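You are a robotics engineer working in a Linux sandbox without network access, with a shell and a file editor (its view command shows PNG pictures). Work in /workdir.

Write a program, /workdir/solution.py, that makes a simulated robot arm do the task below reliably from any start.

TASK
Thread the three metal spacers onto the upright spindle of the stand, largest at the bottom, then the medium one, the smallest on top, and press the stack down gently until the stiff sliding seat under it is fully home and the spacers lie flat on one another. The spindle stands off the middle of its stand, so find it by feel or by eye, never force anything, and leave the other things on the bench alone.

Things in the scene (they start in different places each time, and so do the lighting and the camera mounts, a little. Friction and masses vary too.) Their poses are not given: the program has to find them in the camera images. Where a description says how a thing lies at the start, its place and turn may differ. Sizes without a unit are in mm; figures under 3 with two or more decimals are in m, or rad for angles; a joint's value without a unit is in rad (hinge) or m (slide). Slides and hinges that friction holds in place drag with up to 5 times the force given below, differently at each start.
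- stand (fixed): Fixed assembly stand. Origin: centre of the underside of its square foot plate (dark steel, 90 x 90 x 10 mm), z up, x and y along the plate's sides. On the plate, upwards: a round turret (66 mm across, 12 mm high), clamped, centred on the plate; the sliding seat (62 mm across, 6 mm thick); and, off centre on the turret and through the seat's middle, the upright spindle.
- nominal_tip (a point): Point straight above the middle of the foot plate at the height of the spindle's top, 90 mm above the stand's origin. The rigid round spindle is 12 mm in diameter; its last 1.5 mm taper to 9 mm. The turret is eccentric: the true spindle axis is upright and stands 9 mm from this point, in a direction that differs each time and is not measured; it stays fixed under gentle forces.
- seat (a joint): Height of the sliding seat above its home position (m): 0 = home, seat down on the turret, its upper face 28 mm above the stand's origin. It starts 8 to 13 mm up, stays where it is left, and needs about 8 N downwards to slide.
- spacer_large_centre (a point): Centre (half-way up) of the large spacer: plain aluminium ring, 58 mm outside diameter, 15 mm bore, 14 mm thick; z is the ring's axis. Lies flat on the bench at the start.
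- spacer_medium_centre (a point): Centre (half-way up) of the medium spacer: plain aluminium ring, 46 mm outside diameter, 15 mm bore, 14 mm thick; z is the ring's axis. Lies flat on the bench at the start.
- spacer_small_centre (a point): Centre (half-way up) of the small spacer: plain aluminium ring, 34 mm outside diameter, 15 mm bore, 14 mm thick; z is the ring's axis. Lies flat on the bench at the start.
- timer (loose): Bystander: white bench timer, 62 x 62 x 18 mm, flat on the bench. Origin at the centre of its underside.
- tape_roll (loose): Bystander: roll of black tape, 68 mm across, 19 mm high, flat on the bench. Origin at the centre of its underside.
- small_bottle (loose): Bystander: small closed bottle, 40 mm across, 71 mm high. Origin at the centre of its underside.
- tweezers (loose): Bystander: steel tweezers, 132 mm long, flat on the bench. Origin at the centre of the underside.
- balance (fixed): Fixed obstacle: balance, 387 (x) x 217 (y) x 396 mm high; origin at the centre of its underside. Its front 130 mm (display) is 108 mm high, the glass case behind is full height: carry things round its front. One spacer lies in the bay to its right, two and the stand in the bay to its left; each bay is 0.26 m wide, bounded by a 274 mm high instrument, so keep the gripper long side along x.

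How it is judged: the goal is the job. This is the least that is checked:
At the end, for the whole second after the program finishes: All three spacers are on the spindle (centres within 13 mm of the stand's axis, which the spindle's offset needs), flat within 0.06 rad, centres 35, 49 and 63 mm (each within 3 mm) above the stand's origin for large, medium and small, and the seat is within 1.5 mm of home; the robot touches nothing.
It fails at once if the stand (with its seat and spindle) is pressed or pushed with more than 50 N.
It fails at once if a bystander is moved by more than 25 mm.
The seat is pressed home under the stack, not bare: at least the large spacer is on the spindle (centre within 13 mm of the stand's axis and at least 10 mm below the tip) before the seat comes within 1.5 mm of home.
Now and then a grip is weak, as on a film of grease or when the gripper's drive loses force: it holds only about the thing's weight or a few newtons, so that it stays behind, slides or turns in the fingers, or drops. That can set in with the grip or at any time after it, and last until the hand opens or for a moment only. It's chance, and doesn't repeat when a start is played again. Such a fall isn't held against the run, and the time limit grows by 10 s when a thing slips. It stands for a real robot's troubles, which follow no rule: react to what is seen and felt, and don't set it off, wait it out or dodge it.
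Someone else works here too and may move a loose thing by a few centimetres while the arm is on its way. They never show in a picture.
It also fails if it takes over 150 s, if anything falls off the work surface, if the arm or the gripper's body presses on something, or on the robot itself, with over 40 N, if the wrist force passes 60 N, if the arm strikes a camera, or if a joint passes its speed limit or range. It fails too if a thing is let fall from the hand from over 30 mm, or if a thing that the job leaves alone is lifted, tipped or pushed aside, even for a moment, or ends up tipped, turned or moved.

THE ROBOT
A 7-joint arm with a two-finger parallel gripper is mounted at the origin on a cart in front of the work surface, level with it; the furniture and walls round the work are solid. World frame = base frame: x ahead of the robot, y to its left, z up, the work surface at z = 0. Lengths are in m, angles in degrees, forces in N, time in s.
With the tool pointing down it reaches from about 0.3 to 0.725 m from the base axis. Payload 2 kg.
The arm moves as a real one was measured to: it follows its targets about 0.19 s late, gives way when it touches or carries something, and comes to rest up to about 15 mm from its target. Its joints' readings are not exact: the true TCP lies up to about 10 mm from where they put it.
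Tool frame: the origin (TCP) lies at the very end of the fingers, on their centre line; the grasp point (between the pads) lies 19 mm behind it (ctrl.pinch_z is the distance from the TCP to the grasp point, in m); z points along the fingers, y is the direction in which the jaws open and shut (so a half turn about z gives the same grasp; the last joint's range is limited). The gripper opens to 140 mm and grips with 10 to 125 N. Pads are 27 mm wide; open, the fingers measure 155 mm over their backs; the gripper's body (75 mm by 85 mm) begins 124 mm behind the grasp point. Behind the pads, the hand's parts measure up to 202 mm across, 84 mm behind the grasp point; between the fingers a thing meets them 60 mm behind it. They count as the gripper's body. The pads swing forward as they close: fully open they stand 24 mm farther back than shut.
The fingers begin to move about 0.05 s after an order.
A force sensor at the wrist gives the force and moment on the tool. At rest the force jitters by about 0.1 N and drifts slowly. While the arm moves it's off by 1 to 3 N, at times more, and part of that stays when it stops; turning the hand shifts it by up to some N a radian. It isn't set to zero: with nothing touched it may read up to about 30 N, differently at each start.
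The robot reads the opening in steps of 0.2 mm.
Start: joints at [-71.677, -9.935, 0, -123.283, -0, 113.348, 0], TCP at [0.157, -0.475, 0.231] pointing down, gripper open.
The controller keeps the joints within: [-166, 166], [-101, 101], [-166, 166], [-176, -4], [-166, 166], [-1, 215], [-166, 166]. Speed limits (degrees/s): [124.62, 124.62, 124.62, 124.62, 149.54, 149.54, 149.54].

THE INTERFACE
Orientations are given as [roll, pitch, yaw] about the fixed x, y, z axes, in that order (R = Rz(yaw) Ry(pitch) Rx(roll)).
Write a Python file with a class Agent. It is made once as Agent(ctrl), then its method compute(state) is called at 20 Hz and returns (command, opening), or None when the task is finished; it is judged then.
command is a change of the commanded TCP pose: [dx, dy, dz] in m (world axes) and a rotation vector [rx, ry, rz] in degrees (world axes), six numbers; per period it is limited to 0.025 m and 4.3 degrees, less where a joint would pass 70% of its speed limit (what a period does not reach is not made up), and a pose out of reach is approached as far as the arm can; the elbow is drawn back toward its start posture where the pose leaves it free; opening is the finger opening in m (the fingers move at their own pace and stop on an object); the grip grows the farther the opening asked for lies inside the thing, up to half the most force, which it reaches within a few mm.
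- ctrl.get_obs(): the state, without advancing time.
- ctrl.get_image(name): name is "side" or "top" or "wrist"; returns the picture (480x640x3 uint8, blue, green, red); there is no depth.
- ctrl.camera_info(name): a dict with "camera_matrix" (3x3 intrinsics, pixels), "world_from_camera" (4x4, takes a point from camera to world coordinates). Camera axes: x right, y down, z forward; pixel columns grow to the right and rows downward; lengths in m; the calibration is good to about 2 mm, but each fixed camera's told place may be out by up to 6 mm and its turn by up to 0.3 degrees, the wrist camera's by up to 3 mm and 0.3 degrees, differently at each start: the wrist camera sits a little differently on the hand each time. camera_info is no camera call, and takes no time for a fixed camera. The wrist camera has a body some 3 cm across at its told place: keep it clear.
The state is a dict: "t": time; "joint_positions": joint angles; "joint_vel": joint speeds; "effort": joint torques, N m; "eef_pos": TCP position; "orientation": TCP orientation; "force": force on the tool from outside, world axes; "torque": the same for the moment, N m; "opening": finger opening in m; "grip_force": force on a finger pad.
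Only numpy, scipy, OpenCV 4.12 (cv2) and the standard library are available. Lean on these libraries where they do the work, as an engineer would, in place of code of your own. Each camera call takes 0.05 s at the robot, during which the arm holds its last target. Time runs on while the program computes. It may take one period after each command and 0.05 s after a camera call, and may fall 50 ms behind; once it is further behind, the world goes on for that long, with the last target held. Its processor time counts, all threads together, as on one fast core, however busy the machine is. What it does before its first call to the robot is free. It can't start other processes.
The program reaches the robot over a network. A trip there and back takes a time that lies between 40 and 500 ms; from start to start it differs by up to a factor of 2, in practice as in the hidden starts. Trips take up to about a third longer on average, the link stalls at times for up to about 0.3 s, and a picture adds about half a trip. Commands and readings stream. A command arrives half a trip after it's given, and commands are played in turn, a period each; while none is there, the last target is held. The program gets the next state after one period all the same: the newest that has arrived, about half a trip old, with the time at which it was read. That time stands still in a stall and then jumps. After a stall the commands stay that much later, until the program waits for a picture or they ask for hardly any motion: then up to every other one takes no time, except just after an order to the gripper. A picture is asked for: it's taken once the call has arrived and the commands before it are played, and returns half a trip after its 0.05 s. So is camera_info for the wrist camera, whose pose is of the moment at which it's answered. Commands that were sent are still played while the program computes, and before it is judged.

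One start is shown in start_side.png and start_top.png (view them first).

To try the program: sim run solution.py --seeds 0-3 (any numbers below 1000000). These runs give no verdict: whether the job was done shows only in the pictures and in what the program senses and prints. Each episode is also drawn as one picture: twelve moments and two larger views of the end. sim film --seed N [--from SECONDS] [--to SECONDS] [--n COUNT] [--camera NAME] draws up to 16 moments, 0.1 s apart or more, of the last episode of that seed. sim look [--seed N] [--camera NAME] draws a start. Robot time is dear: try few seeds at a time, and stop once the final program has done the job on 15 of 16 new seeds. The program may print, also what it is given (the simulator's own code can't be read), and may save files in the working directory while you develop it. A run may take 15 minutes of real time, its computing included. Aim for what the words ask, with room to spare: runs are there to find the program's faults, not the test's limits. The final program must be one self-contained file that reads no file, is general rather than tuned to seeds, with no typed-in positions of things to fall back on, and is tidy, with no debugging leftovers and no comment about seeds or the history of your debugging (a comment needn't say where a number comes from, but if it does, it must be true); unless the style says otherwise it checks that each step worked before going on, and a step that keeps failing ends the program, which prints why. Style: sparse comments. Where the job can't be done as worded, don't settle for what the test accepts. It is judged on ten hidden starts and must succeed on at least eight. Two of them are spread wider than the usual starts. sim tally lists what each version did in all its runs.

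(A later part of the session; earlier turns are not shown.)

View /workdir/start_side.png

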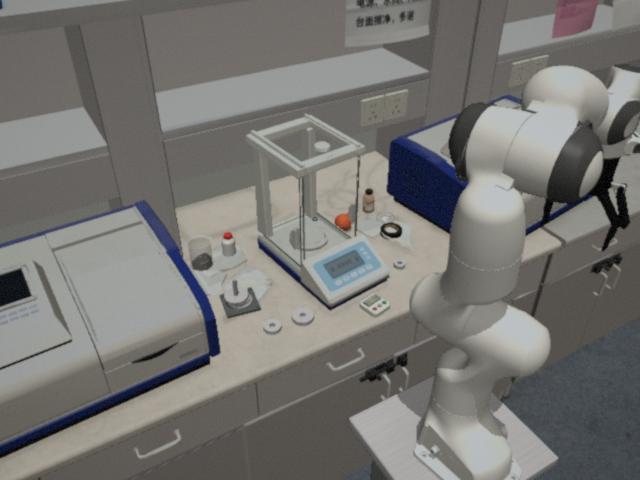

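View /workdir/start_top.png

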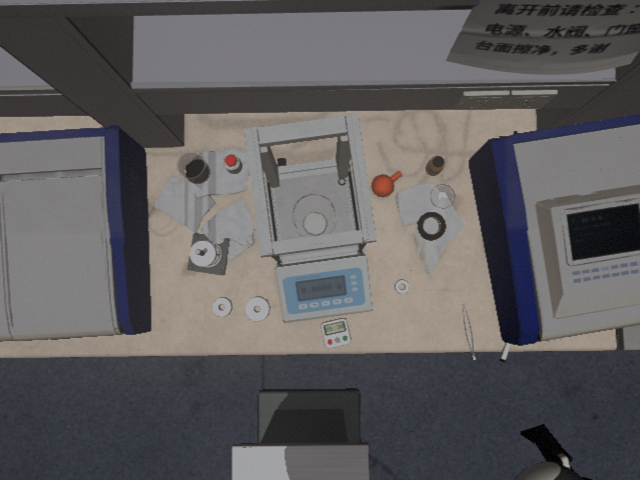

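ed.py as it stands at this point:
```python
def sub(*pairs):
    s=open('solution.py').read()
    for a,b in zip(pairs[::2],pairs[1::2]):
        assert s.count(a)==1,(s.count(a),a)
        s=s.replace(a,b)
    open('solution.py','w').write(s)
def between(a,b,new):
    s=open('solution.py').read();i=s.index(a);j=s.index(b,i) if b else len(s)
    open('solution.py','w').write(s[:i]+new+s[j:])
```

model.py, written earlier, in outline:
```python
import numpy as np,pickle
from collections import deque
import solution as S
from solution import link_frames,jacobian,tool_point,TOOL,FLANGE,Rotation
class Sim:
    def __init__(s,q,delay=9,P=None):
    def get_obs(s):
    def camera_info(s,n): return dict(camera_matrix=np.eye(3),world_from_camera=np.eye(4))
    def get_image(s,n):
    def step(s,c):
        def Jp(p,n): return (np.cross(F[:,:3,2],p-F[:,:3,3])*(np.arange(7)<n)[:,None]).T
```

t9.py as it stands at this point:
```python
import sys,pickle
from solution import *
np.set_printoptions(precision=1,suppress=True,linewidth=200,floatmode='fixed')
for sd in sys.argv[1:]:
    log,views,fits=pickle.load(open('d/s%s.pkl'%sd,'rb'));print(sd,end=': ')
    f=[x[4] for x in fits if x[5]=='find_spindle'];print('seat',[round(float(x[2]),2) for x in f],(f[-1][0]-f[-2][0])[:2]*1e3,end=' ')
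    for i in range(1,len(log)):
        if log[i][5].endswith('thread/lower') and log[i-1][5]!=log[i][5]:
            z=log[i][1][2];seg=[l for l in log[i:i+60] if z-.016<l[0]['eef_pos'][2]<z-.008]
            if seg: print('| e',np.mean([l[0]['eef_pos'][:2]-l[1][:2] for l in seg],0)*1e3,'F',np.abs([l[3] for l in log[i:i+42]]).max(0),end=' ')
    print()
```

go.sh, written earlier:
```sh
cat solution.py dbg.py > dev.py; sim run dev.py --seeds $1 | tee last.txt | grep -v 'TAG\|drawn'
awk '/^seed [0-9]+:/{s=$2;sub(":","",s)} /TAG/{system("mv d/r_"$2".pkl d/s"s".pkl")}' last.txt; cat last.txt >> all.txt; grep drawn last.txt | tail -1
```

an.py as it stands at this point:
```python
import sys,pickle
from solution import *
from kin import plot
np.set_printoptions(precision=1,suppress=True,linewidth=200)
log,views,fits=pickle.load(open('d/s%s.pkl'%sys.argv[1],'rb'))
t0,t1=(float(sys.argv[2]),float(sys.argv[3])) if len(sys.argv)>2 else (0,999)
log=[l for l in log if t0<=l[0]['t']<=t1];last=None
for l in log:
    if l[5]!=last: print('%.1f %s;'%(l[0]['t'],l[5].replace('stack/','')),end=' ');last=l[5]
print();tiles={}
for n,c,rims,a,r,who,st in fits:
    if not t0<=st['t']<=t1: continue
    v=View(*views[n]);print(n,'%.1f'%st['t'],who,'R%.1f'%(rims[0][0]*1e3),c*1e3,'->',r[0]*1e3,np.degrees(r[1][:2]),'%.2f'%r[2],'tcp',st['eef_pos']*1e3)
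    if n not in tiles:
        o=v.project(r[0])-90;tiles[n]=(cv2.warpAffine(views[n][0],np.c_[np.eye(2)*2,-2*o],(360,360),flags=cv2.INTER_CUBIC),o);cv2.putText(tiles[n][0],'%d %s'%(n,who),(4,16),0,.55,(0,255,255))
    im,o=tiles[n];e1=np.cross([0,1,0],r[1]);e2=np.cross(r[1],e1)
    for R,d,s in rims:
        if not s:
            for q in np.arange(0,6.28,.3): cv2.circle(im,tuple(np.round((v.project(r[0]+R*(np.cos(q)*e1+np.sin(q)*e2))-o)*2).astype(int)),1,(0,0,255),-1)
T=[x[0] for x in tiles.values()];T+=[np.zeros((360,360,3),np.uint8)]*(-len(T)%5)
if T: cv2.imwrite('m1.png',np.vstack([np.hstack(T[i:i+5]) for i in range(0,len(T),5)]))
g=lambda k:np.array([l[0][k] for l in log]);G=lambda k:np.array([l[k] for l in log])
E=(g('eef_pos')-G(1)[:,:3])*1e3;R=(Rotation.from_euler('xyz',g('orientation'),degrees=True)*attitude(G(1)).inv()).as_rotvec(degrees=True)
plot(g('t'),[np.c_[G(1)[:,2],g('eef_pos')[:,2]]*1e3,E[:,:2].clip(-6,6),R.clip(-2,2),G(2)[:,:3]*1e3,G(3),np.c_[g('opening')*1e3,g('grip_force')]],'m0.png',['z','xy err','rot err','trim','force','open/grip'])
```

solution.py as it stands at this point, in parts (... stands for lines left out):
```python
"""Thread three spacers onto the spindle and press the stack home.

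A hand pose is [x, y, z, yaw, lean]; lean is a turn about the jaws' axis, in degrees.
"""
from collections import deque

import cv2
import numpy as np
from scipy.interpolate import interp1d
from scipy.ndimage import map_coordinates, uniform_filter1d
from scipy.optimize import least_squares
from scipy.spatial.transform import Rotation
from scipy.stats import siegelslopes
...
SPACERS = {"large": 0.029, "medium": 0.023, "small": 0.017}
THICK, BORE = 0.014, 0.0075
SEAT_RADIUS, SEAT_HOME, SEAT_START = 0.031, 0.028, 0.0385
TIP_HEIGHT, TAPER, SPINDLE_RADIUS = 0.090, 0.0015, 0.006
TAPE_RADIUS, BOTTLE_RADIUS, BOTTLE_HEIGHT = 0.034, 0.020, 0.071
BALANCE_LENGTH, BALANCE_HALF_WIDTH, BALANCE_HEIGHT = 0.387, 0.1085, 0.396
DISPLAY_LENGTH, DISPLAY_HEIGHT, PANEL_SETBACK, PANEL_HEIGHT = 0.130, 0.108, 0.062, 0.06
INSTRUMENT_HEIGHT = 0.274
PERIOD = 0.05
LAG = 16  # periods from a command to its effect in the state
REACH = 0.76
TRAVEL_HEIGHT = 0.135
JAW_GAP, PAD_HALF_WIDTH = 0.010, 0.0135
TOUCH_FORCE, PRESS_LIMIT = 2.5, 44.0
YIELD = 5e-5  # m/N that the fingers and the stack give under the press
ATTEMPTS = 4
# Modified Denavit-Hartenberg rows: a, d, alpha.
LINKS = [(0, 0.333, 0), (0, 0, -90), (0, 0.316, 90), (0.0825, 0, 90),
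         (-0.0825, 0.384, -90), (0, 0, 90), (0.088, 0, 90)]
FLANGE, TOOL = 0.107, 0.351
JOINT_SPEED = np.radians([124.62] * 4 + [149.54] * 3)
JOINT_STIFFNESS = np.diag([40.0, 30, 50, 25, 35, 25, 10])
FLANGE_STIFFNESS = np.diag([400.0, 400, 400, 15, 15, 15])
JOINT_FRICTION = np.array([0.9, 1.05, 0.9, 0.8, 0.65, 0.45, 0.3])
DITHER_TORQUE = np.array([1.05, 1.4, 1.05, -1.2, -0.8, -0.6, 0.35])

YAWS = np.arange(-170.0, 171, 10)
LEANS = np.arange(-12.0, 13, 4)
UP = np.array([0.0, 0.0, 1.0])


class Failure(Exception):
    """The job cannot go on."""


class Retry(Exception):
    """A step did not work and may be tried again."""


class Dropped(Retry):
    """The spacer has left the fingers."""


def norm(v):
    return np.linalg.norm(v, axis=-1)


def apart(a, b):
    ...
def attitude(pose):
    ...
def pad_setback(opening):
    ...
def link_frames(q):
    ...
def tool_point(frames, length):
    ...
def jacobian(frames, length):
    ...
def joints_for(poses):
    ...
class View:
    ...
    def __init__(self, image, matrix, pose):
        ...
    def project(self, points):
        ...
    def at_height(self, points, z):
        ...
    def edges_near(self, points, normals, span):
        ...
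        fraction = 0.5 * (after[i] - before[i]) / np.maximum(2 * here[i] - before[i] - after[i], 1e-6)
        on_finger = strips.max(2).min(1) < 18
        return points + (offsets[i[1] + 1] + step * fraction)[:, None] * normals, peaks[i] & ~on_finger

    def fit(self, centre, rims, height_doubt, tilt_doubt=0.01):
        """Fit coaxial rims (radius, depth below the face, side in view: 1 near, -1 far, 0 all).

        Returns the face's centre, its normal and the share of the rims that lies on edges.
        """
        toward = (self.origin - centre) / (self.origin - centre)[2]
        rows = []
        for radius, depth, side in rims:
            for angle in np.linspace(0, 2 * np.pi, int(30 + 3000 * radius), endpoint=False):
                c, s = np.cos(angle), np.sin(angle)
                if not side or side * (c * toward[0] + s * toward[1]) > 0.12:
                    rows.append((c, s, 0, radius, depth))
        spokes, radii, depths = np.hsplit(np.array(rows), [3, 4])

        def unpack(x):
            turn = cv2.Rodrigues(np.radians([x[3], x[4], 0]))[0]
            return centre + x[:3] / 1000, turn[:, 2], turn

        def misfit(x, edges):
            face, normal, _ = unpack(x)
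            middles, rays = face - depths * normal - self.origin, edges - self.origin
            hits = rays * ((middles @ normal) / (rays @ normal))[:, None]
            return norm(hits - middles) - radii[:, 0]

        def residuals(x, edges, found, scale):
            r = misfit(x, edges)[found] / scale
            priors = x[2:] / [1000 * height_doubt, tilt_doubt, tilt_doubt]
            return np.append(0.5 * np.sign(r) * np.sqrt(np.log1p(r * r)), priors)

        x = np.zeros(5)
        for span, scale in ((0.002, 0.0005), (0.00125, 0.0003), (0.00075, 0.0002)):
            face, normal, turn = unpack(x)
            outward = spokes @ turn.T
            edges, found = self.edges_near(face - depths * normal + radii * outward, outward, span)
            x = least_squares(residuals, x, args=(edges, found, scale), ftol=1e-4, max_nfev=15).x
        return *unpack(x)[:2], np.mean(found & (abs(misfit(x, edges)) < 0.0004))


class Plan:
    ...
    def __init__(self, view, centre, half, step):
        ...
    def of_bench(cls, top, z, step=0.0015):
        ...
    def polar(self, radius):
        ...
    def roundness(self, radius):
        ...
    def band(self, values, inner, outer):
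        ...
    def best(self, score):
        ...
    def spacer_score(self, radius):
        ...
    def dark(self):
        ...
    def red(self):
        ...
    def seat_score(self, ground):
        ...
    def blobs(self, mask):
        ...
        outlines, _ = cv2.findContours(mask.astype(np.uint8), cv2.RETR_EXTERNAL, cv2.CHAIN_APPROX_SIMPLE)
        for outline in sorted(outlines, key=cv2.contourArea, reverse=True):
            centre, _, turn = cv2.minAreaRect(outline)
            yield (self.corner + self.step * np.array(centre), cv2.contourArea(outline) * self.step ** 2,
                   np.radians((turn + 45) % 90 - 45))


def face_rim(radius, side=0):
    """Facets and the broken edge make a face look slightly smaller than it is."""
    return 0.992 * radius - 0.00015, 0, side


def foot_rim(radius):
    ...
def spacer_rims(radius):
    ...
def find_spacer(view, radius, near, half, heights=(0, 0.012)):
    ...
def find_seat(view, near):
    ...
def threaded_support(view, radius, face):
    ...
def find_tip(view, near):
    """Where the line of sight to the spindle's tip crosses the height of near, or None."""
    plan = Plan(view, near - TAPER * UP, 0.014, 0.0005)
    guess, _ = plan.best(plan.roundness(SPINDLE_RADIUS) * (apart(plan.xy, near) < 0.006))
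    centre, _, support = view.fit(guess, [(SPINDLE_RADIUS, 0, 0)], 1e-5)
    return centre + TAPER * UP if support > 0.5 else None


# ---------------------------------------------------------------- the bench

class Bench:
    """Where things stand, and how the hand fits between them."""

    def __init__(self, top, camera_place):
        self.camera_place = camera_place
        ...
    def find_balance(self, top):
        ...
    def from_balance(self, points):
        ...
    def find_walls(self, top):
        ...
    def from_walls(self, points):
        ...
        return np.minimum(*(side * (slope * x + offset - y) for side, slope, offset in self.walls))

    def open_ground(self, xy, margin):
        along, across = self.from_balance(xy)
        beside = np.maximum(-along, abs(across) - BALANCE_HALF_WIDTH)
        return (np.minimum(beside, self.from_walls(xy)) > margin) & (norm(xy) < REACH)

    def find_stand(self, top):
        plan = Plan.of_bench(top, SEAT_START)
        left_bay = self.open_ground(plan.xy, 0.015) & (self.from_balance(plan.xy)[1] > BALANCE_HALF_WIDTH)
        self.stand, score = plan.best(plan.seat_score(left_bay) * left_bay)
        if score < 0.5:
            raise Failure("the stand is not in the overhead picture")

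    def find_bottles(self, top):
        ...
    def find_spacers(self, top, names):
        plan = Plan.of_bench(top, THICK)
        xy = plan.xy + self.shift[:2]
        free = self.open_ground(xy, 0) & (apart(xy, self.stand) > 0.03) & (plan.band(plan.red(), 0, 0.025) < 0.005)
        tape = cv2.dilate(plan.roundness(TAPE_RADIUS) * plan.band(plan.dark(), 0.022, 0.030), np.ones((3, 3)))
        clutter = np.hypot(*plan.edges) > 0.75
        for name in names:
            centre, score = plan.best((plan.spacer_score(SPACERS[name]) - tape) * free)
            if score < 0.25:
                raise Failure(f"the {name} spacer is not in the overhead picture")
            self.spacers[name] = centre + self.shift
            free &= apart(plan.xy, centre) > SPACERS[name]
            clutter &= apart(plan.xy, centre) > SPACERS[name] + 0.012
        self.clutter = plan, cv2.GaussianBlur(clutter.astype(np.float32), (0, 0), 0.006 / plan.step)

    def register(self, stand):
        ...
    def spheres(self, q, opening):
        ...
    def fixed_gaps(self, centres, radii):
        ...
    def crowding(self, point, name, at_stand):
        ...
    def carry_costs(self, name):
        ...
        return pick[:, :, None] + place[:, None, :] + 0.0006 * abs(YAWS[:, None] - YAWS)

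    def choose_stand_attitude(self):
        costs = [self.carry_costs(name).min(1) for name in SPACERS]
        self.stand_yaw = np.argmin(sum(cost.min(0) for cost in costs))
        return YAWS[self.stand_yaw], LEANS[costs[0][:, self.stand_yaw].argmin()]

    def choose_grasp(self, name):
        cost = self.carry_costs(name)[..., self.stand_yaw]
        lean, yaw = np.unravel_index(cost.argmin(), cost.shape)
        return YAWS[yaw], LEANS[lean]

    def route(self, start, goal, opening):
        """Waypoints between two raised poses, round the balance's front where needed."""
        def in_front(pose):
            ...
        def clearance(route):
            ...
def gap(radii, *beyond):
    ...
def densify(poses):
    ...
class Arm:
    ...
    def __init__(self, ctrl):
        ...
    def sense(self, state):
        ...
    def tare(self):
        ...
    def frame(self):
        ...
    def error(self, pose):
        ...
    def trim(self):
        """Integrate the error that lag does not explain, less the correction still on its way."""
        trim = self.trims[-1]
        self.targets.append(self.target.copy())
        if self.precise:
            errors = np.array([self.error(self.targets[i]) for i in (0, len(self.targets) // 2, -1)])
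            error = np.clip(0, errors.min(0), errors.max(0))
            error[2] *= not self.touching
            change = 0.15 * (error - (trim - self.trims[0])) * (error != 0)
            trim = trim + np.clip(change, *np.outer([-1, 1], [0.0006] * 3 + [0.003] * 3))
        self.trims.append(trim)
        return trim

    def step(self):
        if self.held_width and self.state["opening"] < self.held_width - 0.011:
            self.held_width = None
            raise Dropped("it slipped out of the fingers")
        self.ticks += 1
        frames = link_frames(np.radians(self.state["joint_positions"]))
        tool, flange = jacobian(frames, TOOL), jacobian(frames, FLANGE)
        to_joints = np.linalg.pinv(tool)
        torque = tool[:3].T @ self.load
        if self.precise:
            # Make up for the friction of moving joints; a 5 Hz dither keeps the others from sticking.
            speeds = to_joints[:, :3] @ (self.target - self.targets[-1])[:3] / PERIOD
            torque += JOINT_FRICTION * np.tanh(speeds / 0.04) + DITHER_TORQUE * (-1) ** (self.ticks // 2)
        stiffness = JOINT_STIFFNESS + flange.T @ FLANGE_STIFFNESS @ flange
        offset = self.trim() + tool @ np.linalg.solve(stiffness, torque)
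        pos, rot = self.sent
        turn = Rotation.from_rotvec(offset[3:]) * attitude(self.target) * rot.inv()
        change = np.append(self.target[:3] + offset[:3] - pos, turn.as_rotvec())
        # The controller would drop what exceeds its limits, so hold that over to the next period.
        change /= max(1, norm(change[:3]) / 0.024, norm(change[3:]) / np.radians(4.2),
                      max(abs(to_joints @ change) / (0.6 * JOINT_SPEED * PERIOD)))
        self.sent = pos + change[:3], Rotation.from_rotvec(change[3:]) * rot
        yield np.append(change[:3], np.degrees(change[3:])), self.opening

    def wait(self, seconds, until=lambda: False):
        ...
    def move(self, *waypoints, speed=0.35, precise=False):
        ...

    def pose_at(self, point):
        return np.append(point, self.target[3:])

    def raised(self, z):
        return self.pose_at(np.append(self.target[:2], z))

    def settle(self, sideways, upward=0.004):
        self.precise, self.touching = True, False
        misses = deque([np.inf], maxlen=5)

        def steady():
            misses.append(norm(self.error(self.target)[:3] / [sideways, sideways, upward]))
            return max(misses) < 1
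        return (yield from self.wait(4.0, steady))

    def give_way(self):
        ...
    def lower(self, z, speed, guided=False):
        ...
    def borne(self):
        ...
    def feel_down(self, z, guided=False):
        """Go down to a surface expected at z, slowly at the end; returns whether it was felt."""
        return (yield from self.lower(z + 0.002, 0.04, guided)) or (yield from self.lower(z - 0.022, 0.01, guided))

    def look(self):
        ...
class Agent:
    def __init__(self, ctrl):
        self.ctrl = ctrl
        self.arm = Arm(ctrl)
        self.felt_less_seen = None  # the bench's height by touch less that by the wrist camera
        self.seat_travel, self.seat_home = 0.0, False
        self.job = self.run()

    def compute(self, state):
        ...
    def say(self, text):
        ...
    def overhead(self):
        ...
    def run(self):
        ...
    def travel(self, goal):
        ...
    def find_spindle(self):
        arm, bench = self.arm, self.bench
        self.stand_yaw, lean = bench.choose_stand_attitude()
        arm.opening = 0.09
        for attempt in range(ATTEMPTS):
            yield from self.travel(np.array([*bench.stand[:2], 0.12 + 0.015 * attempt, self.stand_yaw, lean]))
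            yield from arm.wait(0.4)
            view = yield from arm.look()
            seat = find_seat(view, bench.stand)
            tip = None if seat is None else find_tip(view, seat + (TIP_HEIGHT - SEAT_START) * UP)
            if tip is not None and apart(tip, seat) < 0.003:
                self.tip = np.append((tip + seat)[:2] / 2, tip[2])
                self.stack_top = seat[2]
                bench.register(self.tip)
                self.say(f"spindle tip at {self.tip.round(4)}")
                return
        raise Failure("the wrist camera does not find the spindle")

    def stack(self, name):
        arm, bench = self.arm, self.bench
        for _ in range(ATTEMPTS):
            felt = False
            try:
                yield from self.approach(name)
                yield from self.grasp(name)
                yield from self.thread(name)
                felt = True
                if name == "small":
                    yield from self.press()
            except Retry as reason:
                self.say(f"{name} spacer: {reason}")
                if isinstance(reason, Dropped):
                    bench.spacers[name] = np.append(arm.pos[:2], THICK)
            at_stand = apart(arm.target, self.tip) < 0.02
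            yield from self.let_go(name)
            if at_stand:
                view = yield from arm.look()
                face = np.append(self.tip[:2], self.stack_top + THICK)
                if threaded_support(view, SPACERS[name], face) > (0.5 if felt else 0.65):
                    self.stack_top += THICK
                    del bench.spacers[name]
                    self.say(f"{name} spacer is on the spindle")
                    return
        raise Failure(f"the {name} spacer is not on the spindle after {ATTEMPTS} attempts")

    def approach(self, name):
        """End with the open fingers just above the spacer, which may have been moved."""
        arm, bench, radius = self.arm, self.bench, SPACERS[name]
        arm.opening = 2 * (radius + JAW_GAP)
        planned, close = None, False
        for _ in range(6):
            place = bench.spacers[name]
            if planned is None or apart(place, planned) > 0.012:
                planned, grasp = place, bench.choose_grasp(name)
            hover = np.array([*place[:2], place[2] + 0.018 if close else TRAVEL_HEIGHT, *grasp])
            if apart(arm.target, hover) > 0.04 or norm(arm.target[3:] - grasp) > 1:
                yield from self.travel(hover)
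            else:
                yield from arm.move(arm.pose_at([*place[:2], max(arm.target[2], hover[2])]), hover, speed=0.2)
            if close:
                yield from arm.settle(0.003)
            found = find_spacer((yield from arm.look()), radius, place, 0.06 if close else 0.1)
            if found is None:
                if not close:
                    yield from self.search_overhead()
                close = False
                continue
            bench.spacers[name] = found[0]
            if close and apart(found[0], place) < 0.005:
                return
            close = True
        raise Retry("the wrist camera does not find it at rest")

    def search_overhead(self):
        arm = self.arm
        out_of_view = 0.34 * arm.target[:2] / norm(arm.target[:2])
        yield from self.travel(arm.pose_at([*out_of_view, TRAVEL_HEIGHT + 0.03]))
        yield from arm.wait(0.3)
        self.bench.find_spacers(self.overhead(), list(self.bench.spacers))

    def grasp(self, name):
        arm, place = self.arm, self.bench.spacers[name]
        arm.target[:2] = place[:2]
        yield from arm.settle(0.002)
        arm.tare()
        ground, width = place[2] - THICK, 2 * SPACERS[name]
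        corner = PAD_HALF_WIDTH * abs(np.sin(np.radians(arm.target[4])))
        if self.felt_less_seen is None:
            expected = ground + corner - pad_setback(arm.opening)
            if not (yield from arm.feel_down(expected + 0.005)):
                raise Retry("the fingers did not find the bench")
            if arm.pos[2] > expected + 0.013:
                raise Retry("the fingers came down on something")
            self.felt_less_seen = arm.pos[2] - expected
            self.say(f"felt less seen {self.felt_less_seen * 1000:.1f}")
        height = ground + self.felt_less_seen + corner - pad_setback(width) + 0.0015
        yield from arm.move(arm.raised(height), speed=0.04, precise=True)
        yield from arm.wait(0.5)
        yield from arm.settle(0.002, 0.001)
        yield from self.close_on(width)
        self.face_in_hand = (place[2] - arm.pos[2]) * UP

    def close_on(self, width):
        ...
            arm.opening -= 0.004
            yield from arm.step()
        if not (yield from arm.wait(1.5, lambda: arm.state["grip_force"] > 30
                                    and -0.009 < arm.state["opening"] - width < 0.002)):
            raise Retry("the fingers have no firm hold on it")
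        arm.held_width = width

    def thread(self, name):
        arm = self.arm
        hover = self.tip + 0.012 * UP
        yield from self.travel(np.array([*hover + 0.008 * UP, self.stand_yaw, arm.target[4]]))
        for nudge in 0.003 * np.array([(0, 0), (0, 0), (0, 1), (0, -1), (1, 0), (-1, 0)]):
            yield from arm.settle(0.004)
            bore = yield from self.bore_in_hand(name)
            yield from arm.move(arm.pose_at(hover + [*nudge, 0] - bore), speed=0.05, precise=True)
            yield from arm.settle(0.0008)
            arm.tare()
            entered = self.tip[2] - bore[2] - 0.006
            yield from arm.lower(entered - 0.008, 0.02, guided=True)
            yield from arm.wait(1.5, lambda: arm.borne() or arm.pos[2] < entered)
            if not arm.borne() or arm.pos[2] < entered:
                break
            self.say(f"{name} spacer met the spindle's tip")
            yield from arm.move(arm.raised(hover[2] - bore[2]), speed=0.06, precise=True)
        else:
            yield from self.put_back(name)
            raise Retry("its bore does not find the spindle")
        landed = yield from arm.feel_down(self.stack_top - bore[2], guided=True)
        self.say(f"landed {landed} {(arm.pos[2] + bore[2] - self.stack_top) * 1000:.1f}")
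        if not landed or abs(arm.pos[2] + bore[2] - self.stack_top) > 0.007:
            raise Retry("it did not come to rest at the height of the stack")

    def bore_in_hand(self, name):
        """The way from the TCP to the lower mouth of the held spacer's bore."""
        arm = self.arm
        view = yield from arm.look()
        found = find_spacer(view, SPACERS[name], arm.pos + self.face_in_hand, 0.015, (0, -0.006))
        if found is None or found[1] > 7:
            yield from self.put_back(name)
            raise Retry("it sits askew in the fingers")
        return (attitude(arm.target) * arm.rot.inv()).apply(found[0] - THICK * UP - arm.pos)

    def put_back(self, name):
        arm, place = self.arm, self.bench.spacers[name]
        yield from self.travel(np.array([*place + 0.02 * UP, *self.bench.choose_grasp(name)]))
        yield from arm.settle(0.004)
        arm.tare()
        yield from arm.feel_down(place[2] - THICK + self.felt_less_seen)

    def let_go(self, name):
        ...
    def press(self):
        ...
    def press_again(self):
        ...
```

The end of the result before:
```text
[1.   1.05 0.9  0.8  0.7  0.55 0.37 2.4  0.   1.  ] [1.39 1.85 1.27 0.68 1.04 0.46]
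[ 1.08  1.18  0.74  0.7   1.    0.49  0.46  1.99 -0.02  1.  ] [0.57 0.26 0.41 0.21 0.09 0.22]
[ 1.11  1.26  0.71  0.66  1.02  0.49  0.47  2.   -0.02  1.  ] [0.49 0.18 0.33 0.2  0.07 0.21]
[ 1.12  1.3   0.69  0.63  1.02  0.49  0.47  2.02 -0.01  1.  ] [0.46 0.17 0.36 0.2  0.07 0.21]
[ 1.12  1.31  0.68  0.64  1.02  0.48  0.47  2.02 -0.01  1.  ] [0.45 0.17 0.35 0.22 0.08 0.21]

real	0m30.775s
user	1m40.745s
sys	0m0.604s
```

```bash
cd /workdir; python3 - <<'E'
from ed import *
sub("DITHER_TORQUE * (-1) ** (self.ticks // 2)","DITHER_TORQUE * DITHER_WAVE[self.ticks % len(DITHER_WAVE)]",
"np.tanh(speeds / 0.04)","np.tanh(speeds / CREEP)","change = 0.15 *","change = GAIN *",
"torque = tool[:3].T @ self.load","torque = tool[:3].T @ (self.load + SAG * UP)",
"\nYAWS =","DITHER_WAVE = (1, 1, -1, -1)\nCREEP = 0.04\nGAIN = 0.15\nSAG = 0\n\nYAWS =")
E
cat > tune.py <<'E'
from model import *
from multiprocessing import Pool
import sys
np.set_printoptions(precision=2,suppress=True,linewidth=200)
def trial(a):
    cfg,k=a;S.__dict__.update({n:np.array(v) if isinstance(v,list) else v for n,v in cfg.items()});r=np.random.default_rng(k)
    x=np.array([r.uniform(.53,.7) if k%2 else .68,r.uniform(.13,.22),.115,r.choice([-100,80]),r.choice([0,-8])])
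    s=Sim(S.joints_for(np.array([[.45,r.uniform(.1,.3),.135,x[3],0]]))[0],int(r.integers(7,15)),PAR*np.r_[r.uniform(.92,1.08,9),r.uniform(.8,1.2)]);arm=S.Arm(s);out={}
    def job():
        yield from arm.move(x);t=s.t
        yield from arm.settle(.004);yield from arm.look()
        yield from arm.move(x+[*r.uniform(-4,4,2),-.003,0,0],speed=.05,precise=True);yield from arm.settle(.0008);out['t']=s.t-t;out['e']=[]
        yield from arm.lower(.085,cfg.get('v',.02));yield from arm.wait(.8)
    for c,_ in job():
        s.step(c);o=s.get_obs();arm.sense(o)
        if 'e' in out and .094<o['eef_pos'][2]<.106: out['e'].append(np.linalg.norm(o['eef_pos'][:2]-arm.target[:2])*1e3)
    return out['t'],np.mean(out['e'])
F=PAR[:7];sg=np.array([1,1,1,1,-1,-1,1])
old=dict(JOINT_FRICTION=[.9,1.05,.9,.8,.65,.45,.3],DITHER_TORQUE=[1.05,1.4,1.05,-1.2,-.8,-.6,.35],DITHER_WAVE=(1,1,-1,-1),CREEP=.04,GAIN=.15,SAG=0)
b={**old,'SAG':2,'JOINT_FRICTION':list(F),'DITHER_TORQUE':list(F*sg)};W6=(1,1,0,-1,-1,0)
C={'old':old,'first':{**old,'DITHER_TORQUE':[1,1.05,1,1.05,-.75,-.6,.3]},'b':b}
for a in(1.15,1.3,1.5):
    C['sq%g'%a]={**b,'DITHER_TORQUE':list(F*sg*[1,a,1,a,1,a,.8])};C['w6%g'%a]={**C['sq%g'%a],'DITHER_WAVE':W6}
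for n,v in(('CREEP',.02),('CREEP',.08),('GAIN',.06),('v',.012)): C[n+str(v)]={**C['sq1.3'],n:v}
if __name__=='__main__':
  with Pool(4) as p:
    for n,c in C.items():
        R=np.array(p.map(trial,[(c,k) for k in range(12)]));print(n,'mean',R.mean(0),'max',R.max(0),flush=True)
E
export OMP_NUM_THREADS=1 OPENBLAS_NUM_THREADS=1; time python3 tune.py
```

```text
old mean [70. nan] max [93.45   nan]
first mean [69.95   nan] max [93.4  nan]
b mean [69.5  nan] max [93. nan]
sq1.15 mean [69.51   nan] max [93. nan]
w61.15 mean [69.55   nan] max [93.15   nan]
sq1.3 mean [69.53   nan] max [93. nan]
w61.3 mean [69.55   nan] max [93.15   nan]
sq1.5 mean [69.54   nan] max [93.05   nan]
w61.5 mean [69.57   nan] max [93.15   nan]
CREEP0.02 mean [69.53   nan] max [93. nan]
CREEP0.08 mean [69.53   nan] max [93. nan]
GAIN0.06 mean [69.51   nan] max [93. nan]
v0.012 mean [69.53   nan] max [93. nan]
numpy/_core/fromnumeric.py:3860: RuntimeWarning: Mean of empty slice.
  return _methods._mean(a, axis=axis, dtype=dtype,
numpy/_core/_methods.py:144: RuntimeWarning: invalid value encountered in scalar divide
  ret = ret.dtype.type(ret / rcount)
numpy/_core/fromnumeric.py:3860: RuntimeWarning: Mean of empty slice.
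  return _methods._mean(a, axis=axis, dtype=dtype,
numpy/_core/_methods.py:144: RuntimeWarning: invalid value encountered in scalar divide
  ret = ret.dtype.type(ret / rcount)
numpy/_core/fromnumeric.py:3860: RuntimeWarning: Mean of empty slice.
  return _methods._mean(a, axis=axis, dtype=dtype,
numpy/_core/_methods.py:144: RuntimeWarning: invalid value encountered in scalar divide
  ret = ret.dtype.type(ret / rcount)
numpy/_core/fromnumeric.py:3860: RuntimeWarning: Mean of empty slice.
  return _methods._mean(a, axis=axis, dtype=dtype,
numpy/_core/_methods.py:144: RuntimeWarning: invalid value encountered in scalar divide
  ret = ret.dtype.type(ret / rcount)

real	2m14.201s
user	7m48.855s
sys	0m0.123s
```

```bash
cd /workdir; sed -i 's/r.uniform(-4,4,2)/r.uniform(-.004,.004,2)/' tune.py; export OMP_NUM_THREADS=1 OPENBLAS_NUM_THREADS=1; time python3 tune.py
```

```text
old mean [5.75 1.5 ] max [7.35 2.55]
first mean [5.28 0.73] max [7.3  1.57]
b mean [4.81 0.76] max [6.65 1.46]
sq1.15 mean [4.55 0.7 ] max [7.   0.99]
w61.15 mean [4.72 0.63] max [6.75 1.25]
sq1.3 mean [4.77 0.67] max [7.05 0.98]
w61.3 mean [4.49 0.71] max [7.1  1.39]
sq1.5 mean [4.62 0.67] max [7.05 0.96]
w61.5 mean [4.43 1.05] max [6.85 1.55]
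CREEP0.02 mean [4.7  0.76] max [7.05 1.39]
CREEP0.08 mean [4.77 0.92] max [7.05 1.43]
GAIN0.06 mean [4.67 0.91] max [6.65 2.65]
v0.012 mean [4.77 0.68] max [7.05 0.95]

real	0m14.614s
user	0m52.674s
sys	0m0.134s
```

```bash
cd /workdir; cat > t10.py <<'E'
import pickle,sys
from solution import *
np.set_printoptions(precision=2,suppress=True,linewidth=200,floatmode='fixed')
for sd in sys.argv[1:]:
  log,views,fits=pickle.load(open('d/s%s.pkl'%sd,'rb'));L={}
  for f in fits:
    if f[5]=='approach' and f[4][2]>.5: L[f[0]]=f
  for n in L:
    if n+1 in L and L[n][6]['eef_pos'][2]>.1>L[n+1][6]['eef_pos'][2]:
      R=min(SPACERS.values(),key=lambda x:abs(x-L[n][2][0][0]));o=[]
      for rims in(spacer_rims(R),[face_rim(R)]):
        a,b=[View(*views[k]).fit(L[k][4][0],rims,1)[0]*1e3 for k in(n,n+1)];o+=[a[2],b[2],b[2]-a[2]]
      print(sd,R,np.array(o),b[:2].round(),(a-b)[:2])
E
python3 t10.py 2 3 118 121 124 | sort -k2,2
```

```text
118 0.017 [3.00 6.98 3.97 1.71 6.58 4.87] [ 440.00 -148.00] [ 1.62 -4.06]
121 0.017 [ 7.28 10.55  3.27 13.35 10.85 -2.50] [ 485.00 -292.00] [ 0.59 -3.10]
2 0.017 [5.03 7.71 2.68 4.54 7.63 3.08] [ 482.00 -342.00] [-0.19 -4.24]
3 0.017 [5.37 8.93 3.56 7.60 9.83 2.23] [548.00 294.00] [ 3.92 -2.30]
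118 0.023 [6.70 9.13 2.43 6.78 9.35 2.57] [540.00 287.00] [ 2.32 -1.30]
121 0.023 [ 9.47 11.13  1.66  9.97 11.23  1.25] [503.00 129.00] [ 2.79 -2.51]
124 0.023 [5.05 8.69 3.64 4.43 8.22 3.79] [528.00 213.00] [ 3.26 -2.54]
2 0.023 [7.43 9.25 1.82 7.77 8.83 1.05] [515.00 189.00] [ 3.08 -2.32]
3 0.023 [ 7.89 11.75  3.86  6.98 11.55  4.56] [489.00 154.00] [ 1.74 -1.12]
118 0.029 [ 7.13 10.34  3.21  6.55 10.48  3.93] [511.00 143.00] [ 1.46 -2.40]
121 0.029 [11.70 13.66  1.96 12.24 14.04  1.80] [581.00 189.00] [1.60 0.23]
124 0.029 [8.31 9.62 1.31 8.38 9.65 1.26] [407.00 212.00] [ 4.41 -3.21]
2 0.029 [10.19 10.69  0.49 10.88 10.53 -0.36] [509.00  85.00] [ 2.19 -2.71]
3 0.029 [10.61 11.97  1.36 10.11 11.75  1.65] [ 406.00 -240.00] [-1.03 -5.33]
```

```bash
cd /workdir; python3 - <<'E'
from ed import *
between("JOINT_FRICTION = ","\nYAWS","""JOINT_FRICTION = np.array([1.1, 1.3, 0.7, 0.65, 1.0, 0.48, 0.45])
DITHER_TORQUE = JOINT_FRICTION * [1, 1.15, 1, 1.15, -0.95, -1.15, 0.8]
SAG = 2.0  # N of the hand's weight that the arm does not carry by itself
""")
sub("DITHER_WAVE[self.ticks % len(DITHER_WAVE)]","(-1) ** (self.ticks // 2)","/ CREEP","/ 0.04","GAIN *","0.15 *",
"from collections import deque","from collections import deque, namedtuple",
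"\n\nclass Failure","\nSighting = namedtuple(\"Sighting\", \"centre tilt support\")\nCLEAR, FAINT = 0.5, 0.27  # shares of a model's rims that lie on edges\n\n\nclass Failure",
"Returns the face's centre, its normal and the share of the rims that lies on edges.","Returns the face's centre, its tilt in degrees and the share of the rims that lies on edges.",
"return *unpack(x)[:2], np.mean(found & (abs(misfit(x, edges)) < 0.0004))","return Sighting(unpack(x)[0], norm(x[3:]), np.mean(found & (abs(misfit(x, edges)) < 0.0004)))")
between("def face_rim","# ---------------------------------------------------------------- the bench",'''def spacer_rims(radius, side=0):
    """Facets and broken edges make a spacer look slightly smaller, and its bore wider, than it is."""
    return [(0.992 * radius - 0.0006, 0, side), (0.992 * radius - 0.0004, THICK - 0.001, 1),
            (BORE + 0.0003, 0, 0), (BORE + 0.0003, THICK - 0.001, -1)]


def find_spacer(view, radius, near, half, heights, allowed=lambda xy: True):
    """The best match in a wrist view for a spacer's upper face."""
    rims, sightings = spacer_rims(radius), []
    for dz in heights:
        middle = view.at_height(near, near[2] + dz)
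        plan = Plan(view, middle, half + radius + 0.01, 0.001)
        in_tape = plan.band(plan.image.max(2) < 50, radius + 0.004, radius + 0.012) > 0.5
        offset = apart(plan.xy, middle)
        score = np.where((offset < half) & allowed(plan.xy), plan.spacer_score(radius) - offset - 0.5 * in_tape, -9)
        sightings.append(view.fit(plan.best(score)[0], rims, 0.006, 3.0))
    best = max(sightings, key=lambda sighting: sighting.support)
    level = view.fit(view.at_height(best.centre, near[2]), rims, 0.006 if best.support > CLEAR else 0.001)
    return level if best.support < max(CLEAR, level.support + 0.08) else best


def find_seat(view, near):
    """The best match for the bare seat's upper face."""
    sightings = []
    for dz in (-0.006, 0.006):
        plan = Plan(view, near + dz * UP, SEAT_RADIUS + 0.04, 0.001)
        guess, _ = plan.best(plan.roundness(SEAT_RADIUS) + 0.5 * plan.roundness(SPINDLE_RADIUS))
        sightings.append(view.fit(view.at_height(guess, near[2]), [(SEAT_RADIUS - 0.0004, 0, 0)], 0.006))
    return max(sightings, key=lambda sighting: sighting.support)


def find_tip(view, near):
    """The best match for the foot of the spindle's taper, at a known height."""
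    plan = Plan(view, near, 0.014, 0.0005)
    guess, _ = plan.best(plan.roundness(SPINDLE_RADIUS) * (apart(plan.xy, near) < 0.005))
    return view.fit(guess, [(SPINDLE_RADIUS, 0, 0)], 1e-5)


def threaded_support(view, radius, face):
    """How much shows of the near side of a spacer on the spindle; the rest blends with the one below."""
    starts = face + 0.0017 * np.array([(0, 0, 0), (1, 1, 0), (1, -1, 0), (-1, 1, 0), (-1, -1, 0)])
    return max(view.fit(start, spacer_rims(radius, 1)[:2], 0.001).support for start in starts)


''')
between("            tip = None if seat is None","                bench.register",'''            tip = find_tip(view, seat.centre + (TIP_HEIGHT - TAPER - SEAT_START) * UP)
            if seat.support > CLEAR and tip.support > FAINT and apart(tip.centre, seat.centre) < 0.004:
                self.tip = np.append((0.7 * tip.centre + 0.3 * seat.centre)[:2], tip.centre[2] + TAPER)
                self.stack_top = seat.centre[2]
''')
between("    def approach(","    def search_overhead",'''    def approach(self, name, lost):
        """End with the open fingers just above the spacer; returns whether it was seen clearly."""
        arm, bench, radius = self.arm, self.bench, SPACERS[name]
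        arm.opening = 2 * (radius + JAW_GAP)
        planned, close, covered = None, False, False
        for _ in range(6):
            place = bench.spacers[name]
            if planned is None or apart(place, planned) > 0.012:
                planned, grasp = place, bench.choose_grasp(name, arm.target[3])
            hover = np.array([*place[:2], place[2] + 0.018 if close else TRAVEL_HEIGHT, *grasp])
            if apart(arm.target, hover) > 0.015 or norm(arm.target[3:] - grasp) > 1:
                yield from self.travel(hover)
            else:
                yield from arm.move(arm.pose_at([*place[:2], max(arm.target[2], hover[2])]), hover, speed=0.2)
            view = yield from arm.look()
            seen = find_spacer(view, radius, place, 0.06 if close else 0.11, (0, 0.012), bench.off_stand)
            moved = apart(seen.centre, place)
            if seen.support > CLEAR or (seen.support > FAINT and moved < 0.02 and not lost):
                bench.spacers[name], lost = seen.centre, False
                if close and moved < 0.008:
                    return seen.support > CLEAR
                close = True
            elif covered and close:
                return False
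            elif covered or close:
                close = not close
            else:
                yield from self.search_overhead()
                covered, lost = apart(bench.spacers[name], place) < 0.012, False
        raise Retry("the cameras do not find it at rest")

''')
between("    def grasp(","    def thread(",'''    def grasp(self, name, by_touch):
        arm, place, width = self.arm, self.bench.spacers[name], 2 * SPACERS[name]
        yield from arm.move(arm.pose_at([*place[:2], arm.target[2]]), speed=0.05, precise=True)
        yield from arm.settle(0.004, 0.008)
        arm.tare()
        ground = place[2] - THICK + PAD_HALF_WIDTH * abs(np.sin(np.radians(arm.target[4])))
        if by_touch:
            expected = ground - pad_setback(arm.opening)
            if not (yield from arm.feel_down(expected + 0.003)):
                raise Retry("the fingers did not find the bench")
            if arm.pos[2] > expected + 0.011:
                raise Retry("the fingers came down on something")
            self.felt_less_seen = arm.pos[2] - expected
            self.say(f"felt less seen {self.felt_less_seen * 1000:.1f}")
        yield from arm.move(arm.raised(ground + self.felt_less_seen - pad_setback(width) + 0.0015),
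                            speed=0.04, precise=True)
        yield from arm.wait(0.5)
        yield from arm.settle(0.003, 0.0015, seconds=2.5)
        if arm.pos[2] > arm.target[2] + 0.005:
            raise Retry("the fingers came down on something")
        yield from self.close_on(width)
        self.face_in_hand = (place[2] - arm.pos[2]) * UP

    def close_on(self, width):
        arm = self.arm

        def firm():
            return arm.state["grip_force"] > 30 and -0.009 < arm.state["opening"] - width < 0.002
        for _ in range(2):
            while arm.opening > width - 0.015:
                arm.opening -= 0.004
                yield from arm.step()
            if (yield from arm.wait(1.5, firm)):
                arm.held_width = width
                return
            arm.opening = width + 2 * JAW_GAP
            yield from arm.wait(0.6)
        raise Retry("the fingers have no firm hold on it")

''')
sub("def settle(self, sideways, upward=0.004)","def settle(self, sideways, upward=0.004, seconds=4.0)","self.wait(4.0, steady)","self.wait(seconds, steady)",
"""        for _ in range(ATTEMPTS):
            felt = False
            try:
                yield from self.approach(name)
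                yield from self.grasp(name)
""","""        lost = False
        for attempt in range(ATTEMPTS):
            felt = False
            try:
                clear = yield from self.approach(name, lost)
                self.homes.setdefault(name, (bench.spacers[name].copy(), arm.target[3:].copy()))
                yield from self.grasp(name, by_touch=attempt or not clear or self.felt_less_seen is None)
""","""                if isinstance(reason, Dropped):
""","""                lost = isinstance(reason, Dropped)
                if lost:
""",'raise Retry("it did not come','raise Dropped("it did not come',
'"""The spacer has left the fingers."""','"""The spacer is no longer where the fingers took hold of it."""',
"(0.5 if felt else 0.65)","CLEAR + (0 if felt else 0.1)",
"        self.seat_travel,","        self.homes = {}\n        self.seat_travel,",
"""        arm, place = self.arm, self.bench.spacers[name]
        yield from self.travel(np.array([*place + 0.02 * UP, *self.bench.choose_grasp(name)]))""",
"""        arm, (place, grasp) = self.arm, self.homes[name]
        self.bench.spacers[name] = place
        yield from self.travel(np.array([*place + 0.02 * UP, *grasp]))""",
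"place[2] - THICK + self.felt_less_seen)","place[2] - THICK + 0.008)",
"            yield from arm.settle(0.004)\n            bore","            bore",
"found = find_spacer(view, SPACERS[name]","seen = find_spacer(view, SPACERS[name]","if found is None or found[1] > 7:","if seen.support < 0.35 or seen.tilt > 7:","found[0] - THICK","seen.centre - THICK",
"arm.settle(0.0008)","arm.settle(0.0009)",
"(yield from self.lower(z + 0.002, 0.04, guided)) or (yield from self.lower(z - 0.022, 0.01, guided))","(yield from self.lower(z - 0.002, 0.04, guided)) or (yield from self.lower(z - 0.03, 0.008, guided))",
"""    def choose_grasp(self, name):
        cost = self.carry_costs(name)[..., self.stand_yaw]""","""    def choose_grasp(self, name, present_yaw):
        cost = self.carry_costs(name)[..., self.stand_yaw] + 0.0006 * abs(YAWS - present_yaw)""",
"(apart(xy, self.stand) > 0.03) &","self.off_stand(xy) &",
"    def find_stand(","""    def off_stand(self, xy):
        return apart(xy, self.stand) > 0.02

    def find_stand(""")
E
sed -i 's/np.degrees(r\[1\]\[:2\])/"%.1f"%r[1]/; s/e1=np.cross(\[0,1,0\],r\[1\]);e2=np.cross(r\[1\],e1)/e1,e2=np.eye(3)[:2]/' an.py
cat > t11.py <<'E'
import pickle
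from solution import *
log,views,fits=pickle.load(open('d/s124.pkl','rb'))
for n in(11,13,15,22): print(find_spacer(View(*views[n]),.017,np.array([.572,-.302,.014]),.11,(0,.012)))
E
python3 t11.py;  time sh go.sh 124,117,4,5; python3 t9.py 124 117 4 5
```

```text
Sighting(centre=array([ 0.56932559, -0.30607559,  0.0161486 ]), tilt=np.float64(0.00019836492178566624), support=np.float64(0.5977653631284916))
Sighting(centre=array([ 0.5683439 , -0.30714664,  0.01631731]), tilt=np.float64(0.00013372971055716475), support=np.float64(0.6145251396648045))
Sighting(centre=array([ 0.56879099, -0.30774643,  0.01471758]), tilt=np.float64(9.709607430812701e-05), support=np.float64(0.6033519553072626))
Sighting(centre=array([ 0.56845902, -0.30819832,  0.0162007 ]), tilt=np.float64(0.00012376750215335793), support=np.float64(0.6424581005586593))
seed 124: ran (86.33 s, 1.14 s of it while the program computed)
  peaks (forces smoothed over 0.04 s; joint_speed as a share of its limit): {'wrist_N': 25.65, 'joint_speed': 0.54}
  printed:
      7.0 s  spindle tip at [0.7  0.17 0.1 ]
     14.5 s  felt less seen 2.9
     29.4 s  landed True -1.0
     32.3 s  large spacer is on the spindle
     51.4 s  landed True -1.6
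     54.2 s  medium spacer is on the spindle
     77.7 s  landed True -1.5
     80.9 s  the seat slid 12.8 mm at 12 N and stands under 19 N
     84.7 s  small spacer is on the spindle
     84.7 s  done
seed 117: ran (72.32 s, 1.2 s of it while the program computed)
  peaks (forces smoothed over 0.04 s; joint_speed as a share of its limit): {'wrist_N': 23.94, 'joint_speed': 0.5}; upsets: ['spacer_large was moved 29 mm at 3.2 s']
  printed:
      6.3 s  spindle tip at [0.55 0.25 0.09]
     16.7 s  felt less seen 3.7
     29.8 s  landed True -1.7
     32.5 s  large spacer is on the spindle
     47.6 s  landed True -1.8
     50.1 s  medium spacer is on the spindle
     63.8 s  landed True -1.6
     67.0 s  the seat slid 11.9 mm at 11 N and stands under 18 N
     70.8 s  small spacer is on the spindle
     70.8 s  done
seed 4: ran (83.17 s, 1.26 s of it while the program computed)
  peaks (forces smoothed over 0.04 s; joint_speed as a share of its limit): {'wrist_N': 24.91, 'joint_speed': 0.56}
  printed:
      6.6 s  spindle tip at [0.6  0.13 0.09]
     13.6 s  felt less seen 3.7
     28.1 s  landed True -1.0
     31.0 s  large spacer is on the spindle
     51.0 s  landed True -1.1
     53.9 s  medium spacer is on the spindle
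     74.6 s  landed True -3.3
     77.7 s  the seat slid 9.4 mm at 11 N and stands under 18 N
     81.5 s  small spacer is on the spindle
     81.5 s  done
seed 5: ran (77.81 s, 1.16 s of it while the program computed)
  peaks (forces smoothed over 0.04 s; joint_speed as a share of its limit): {'wrist_N': 25.79, 'joint_speed': 0.42}
  printed:
      6.3 s  spindle tip at [0.53 0.25 0.09]
     13.2 s  felt less seen 4.0
     25.1 s  landed True 0.1
     27.9 s  large spacer is on the spindle
     46.0 s  landed True -0.0
     48.8 s  medium spacer is on the spindle
     69.3 s  landed True -1.9
     72.4 s  the seat slid 9.9 mm at 11 N and stands under 19 N
     76.2 s  small spacer is on the spindle
     76.2 s  done
4 run
seed 124 drawn, picture: /workdir/pics/film_26_124.png

real	1m59.280s
user	0m0.054s
sys	0m0.011s
Traceback (most recent call last):
  File "/workdir/t9.py", line 5, in <module>
    log,views,fits=pickle.load(open('d/s%s.pkl'%sd,'rb'));print(sd,end=': ')
                   ~~~~~~~~~~~^^^^^^^^^^^^^^^^^^^^^^^^^^^
ModuleNotFoundError: No module named 'program'
```

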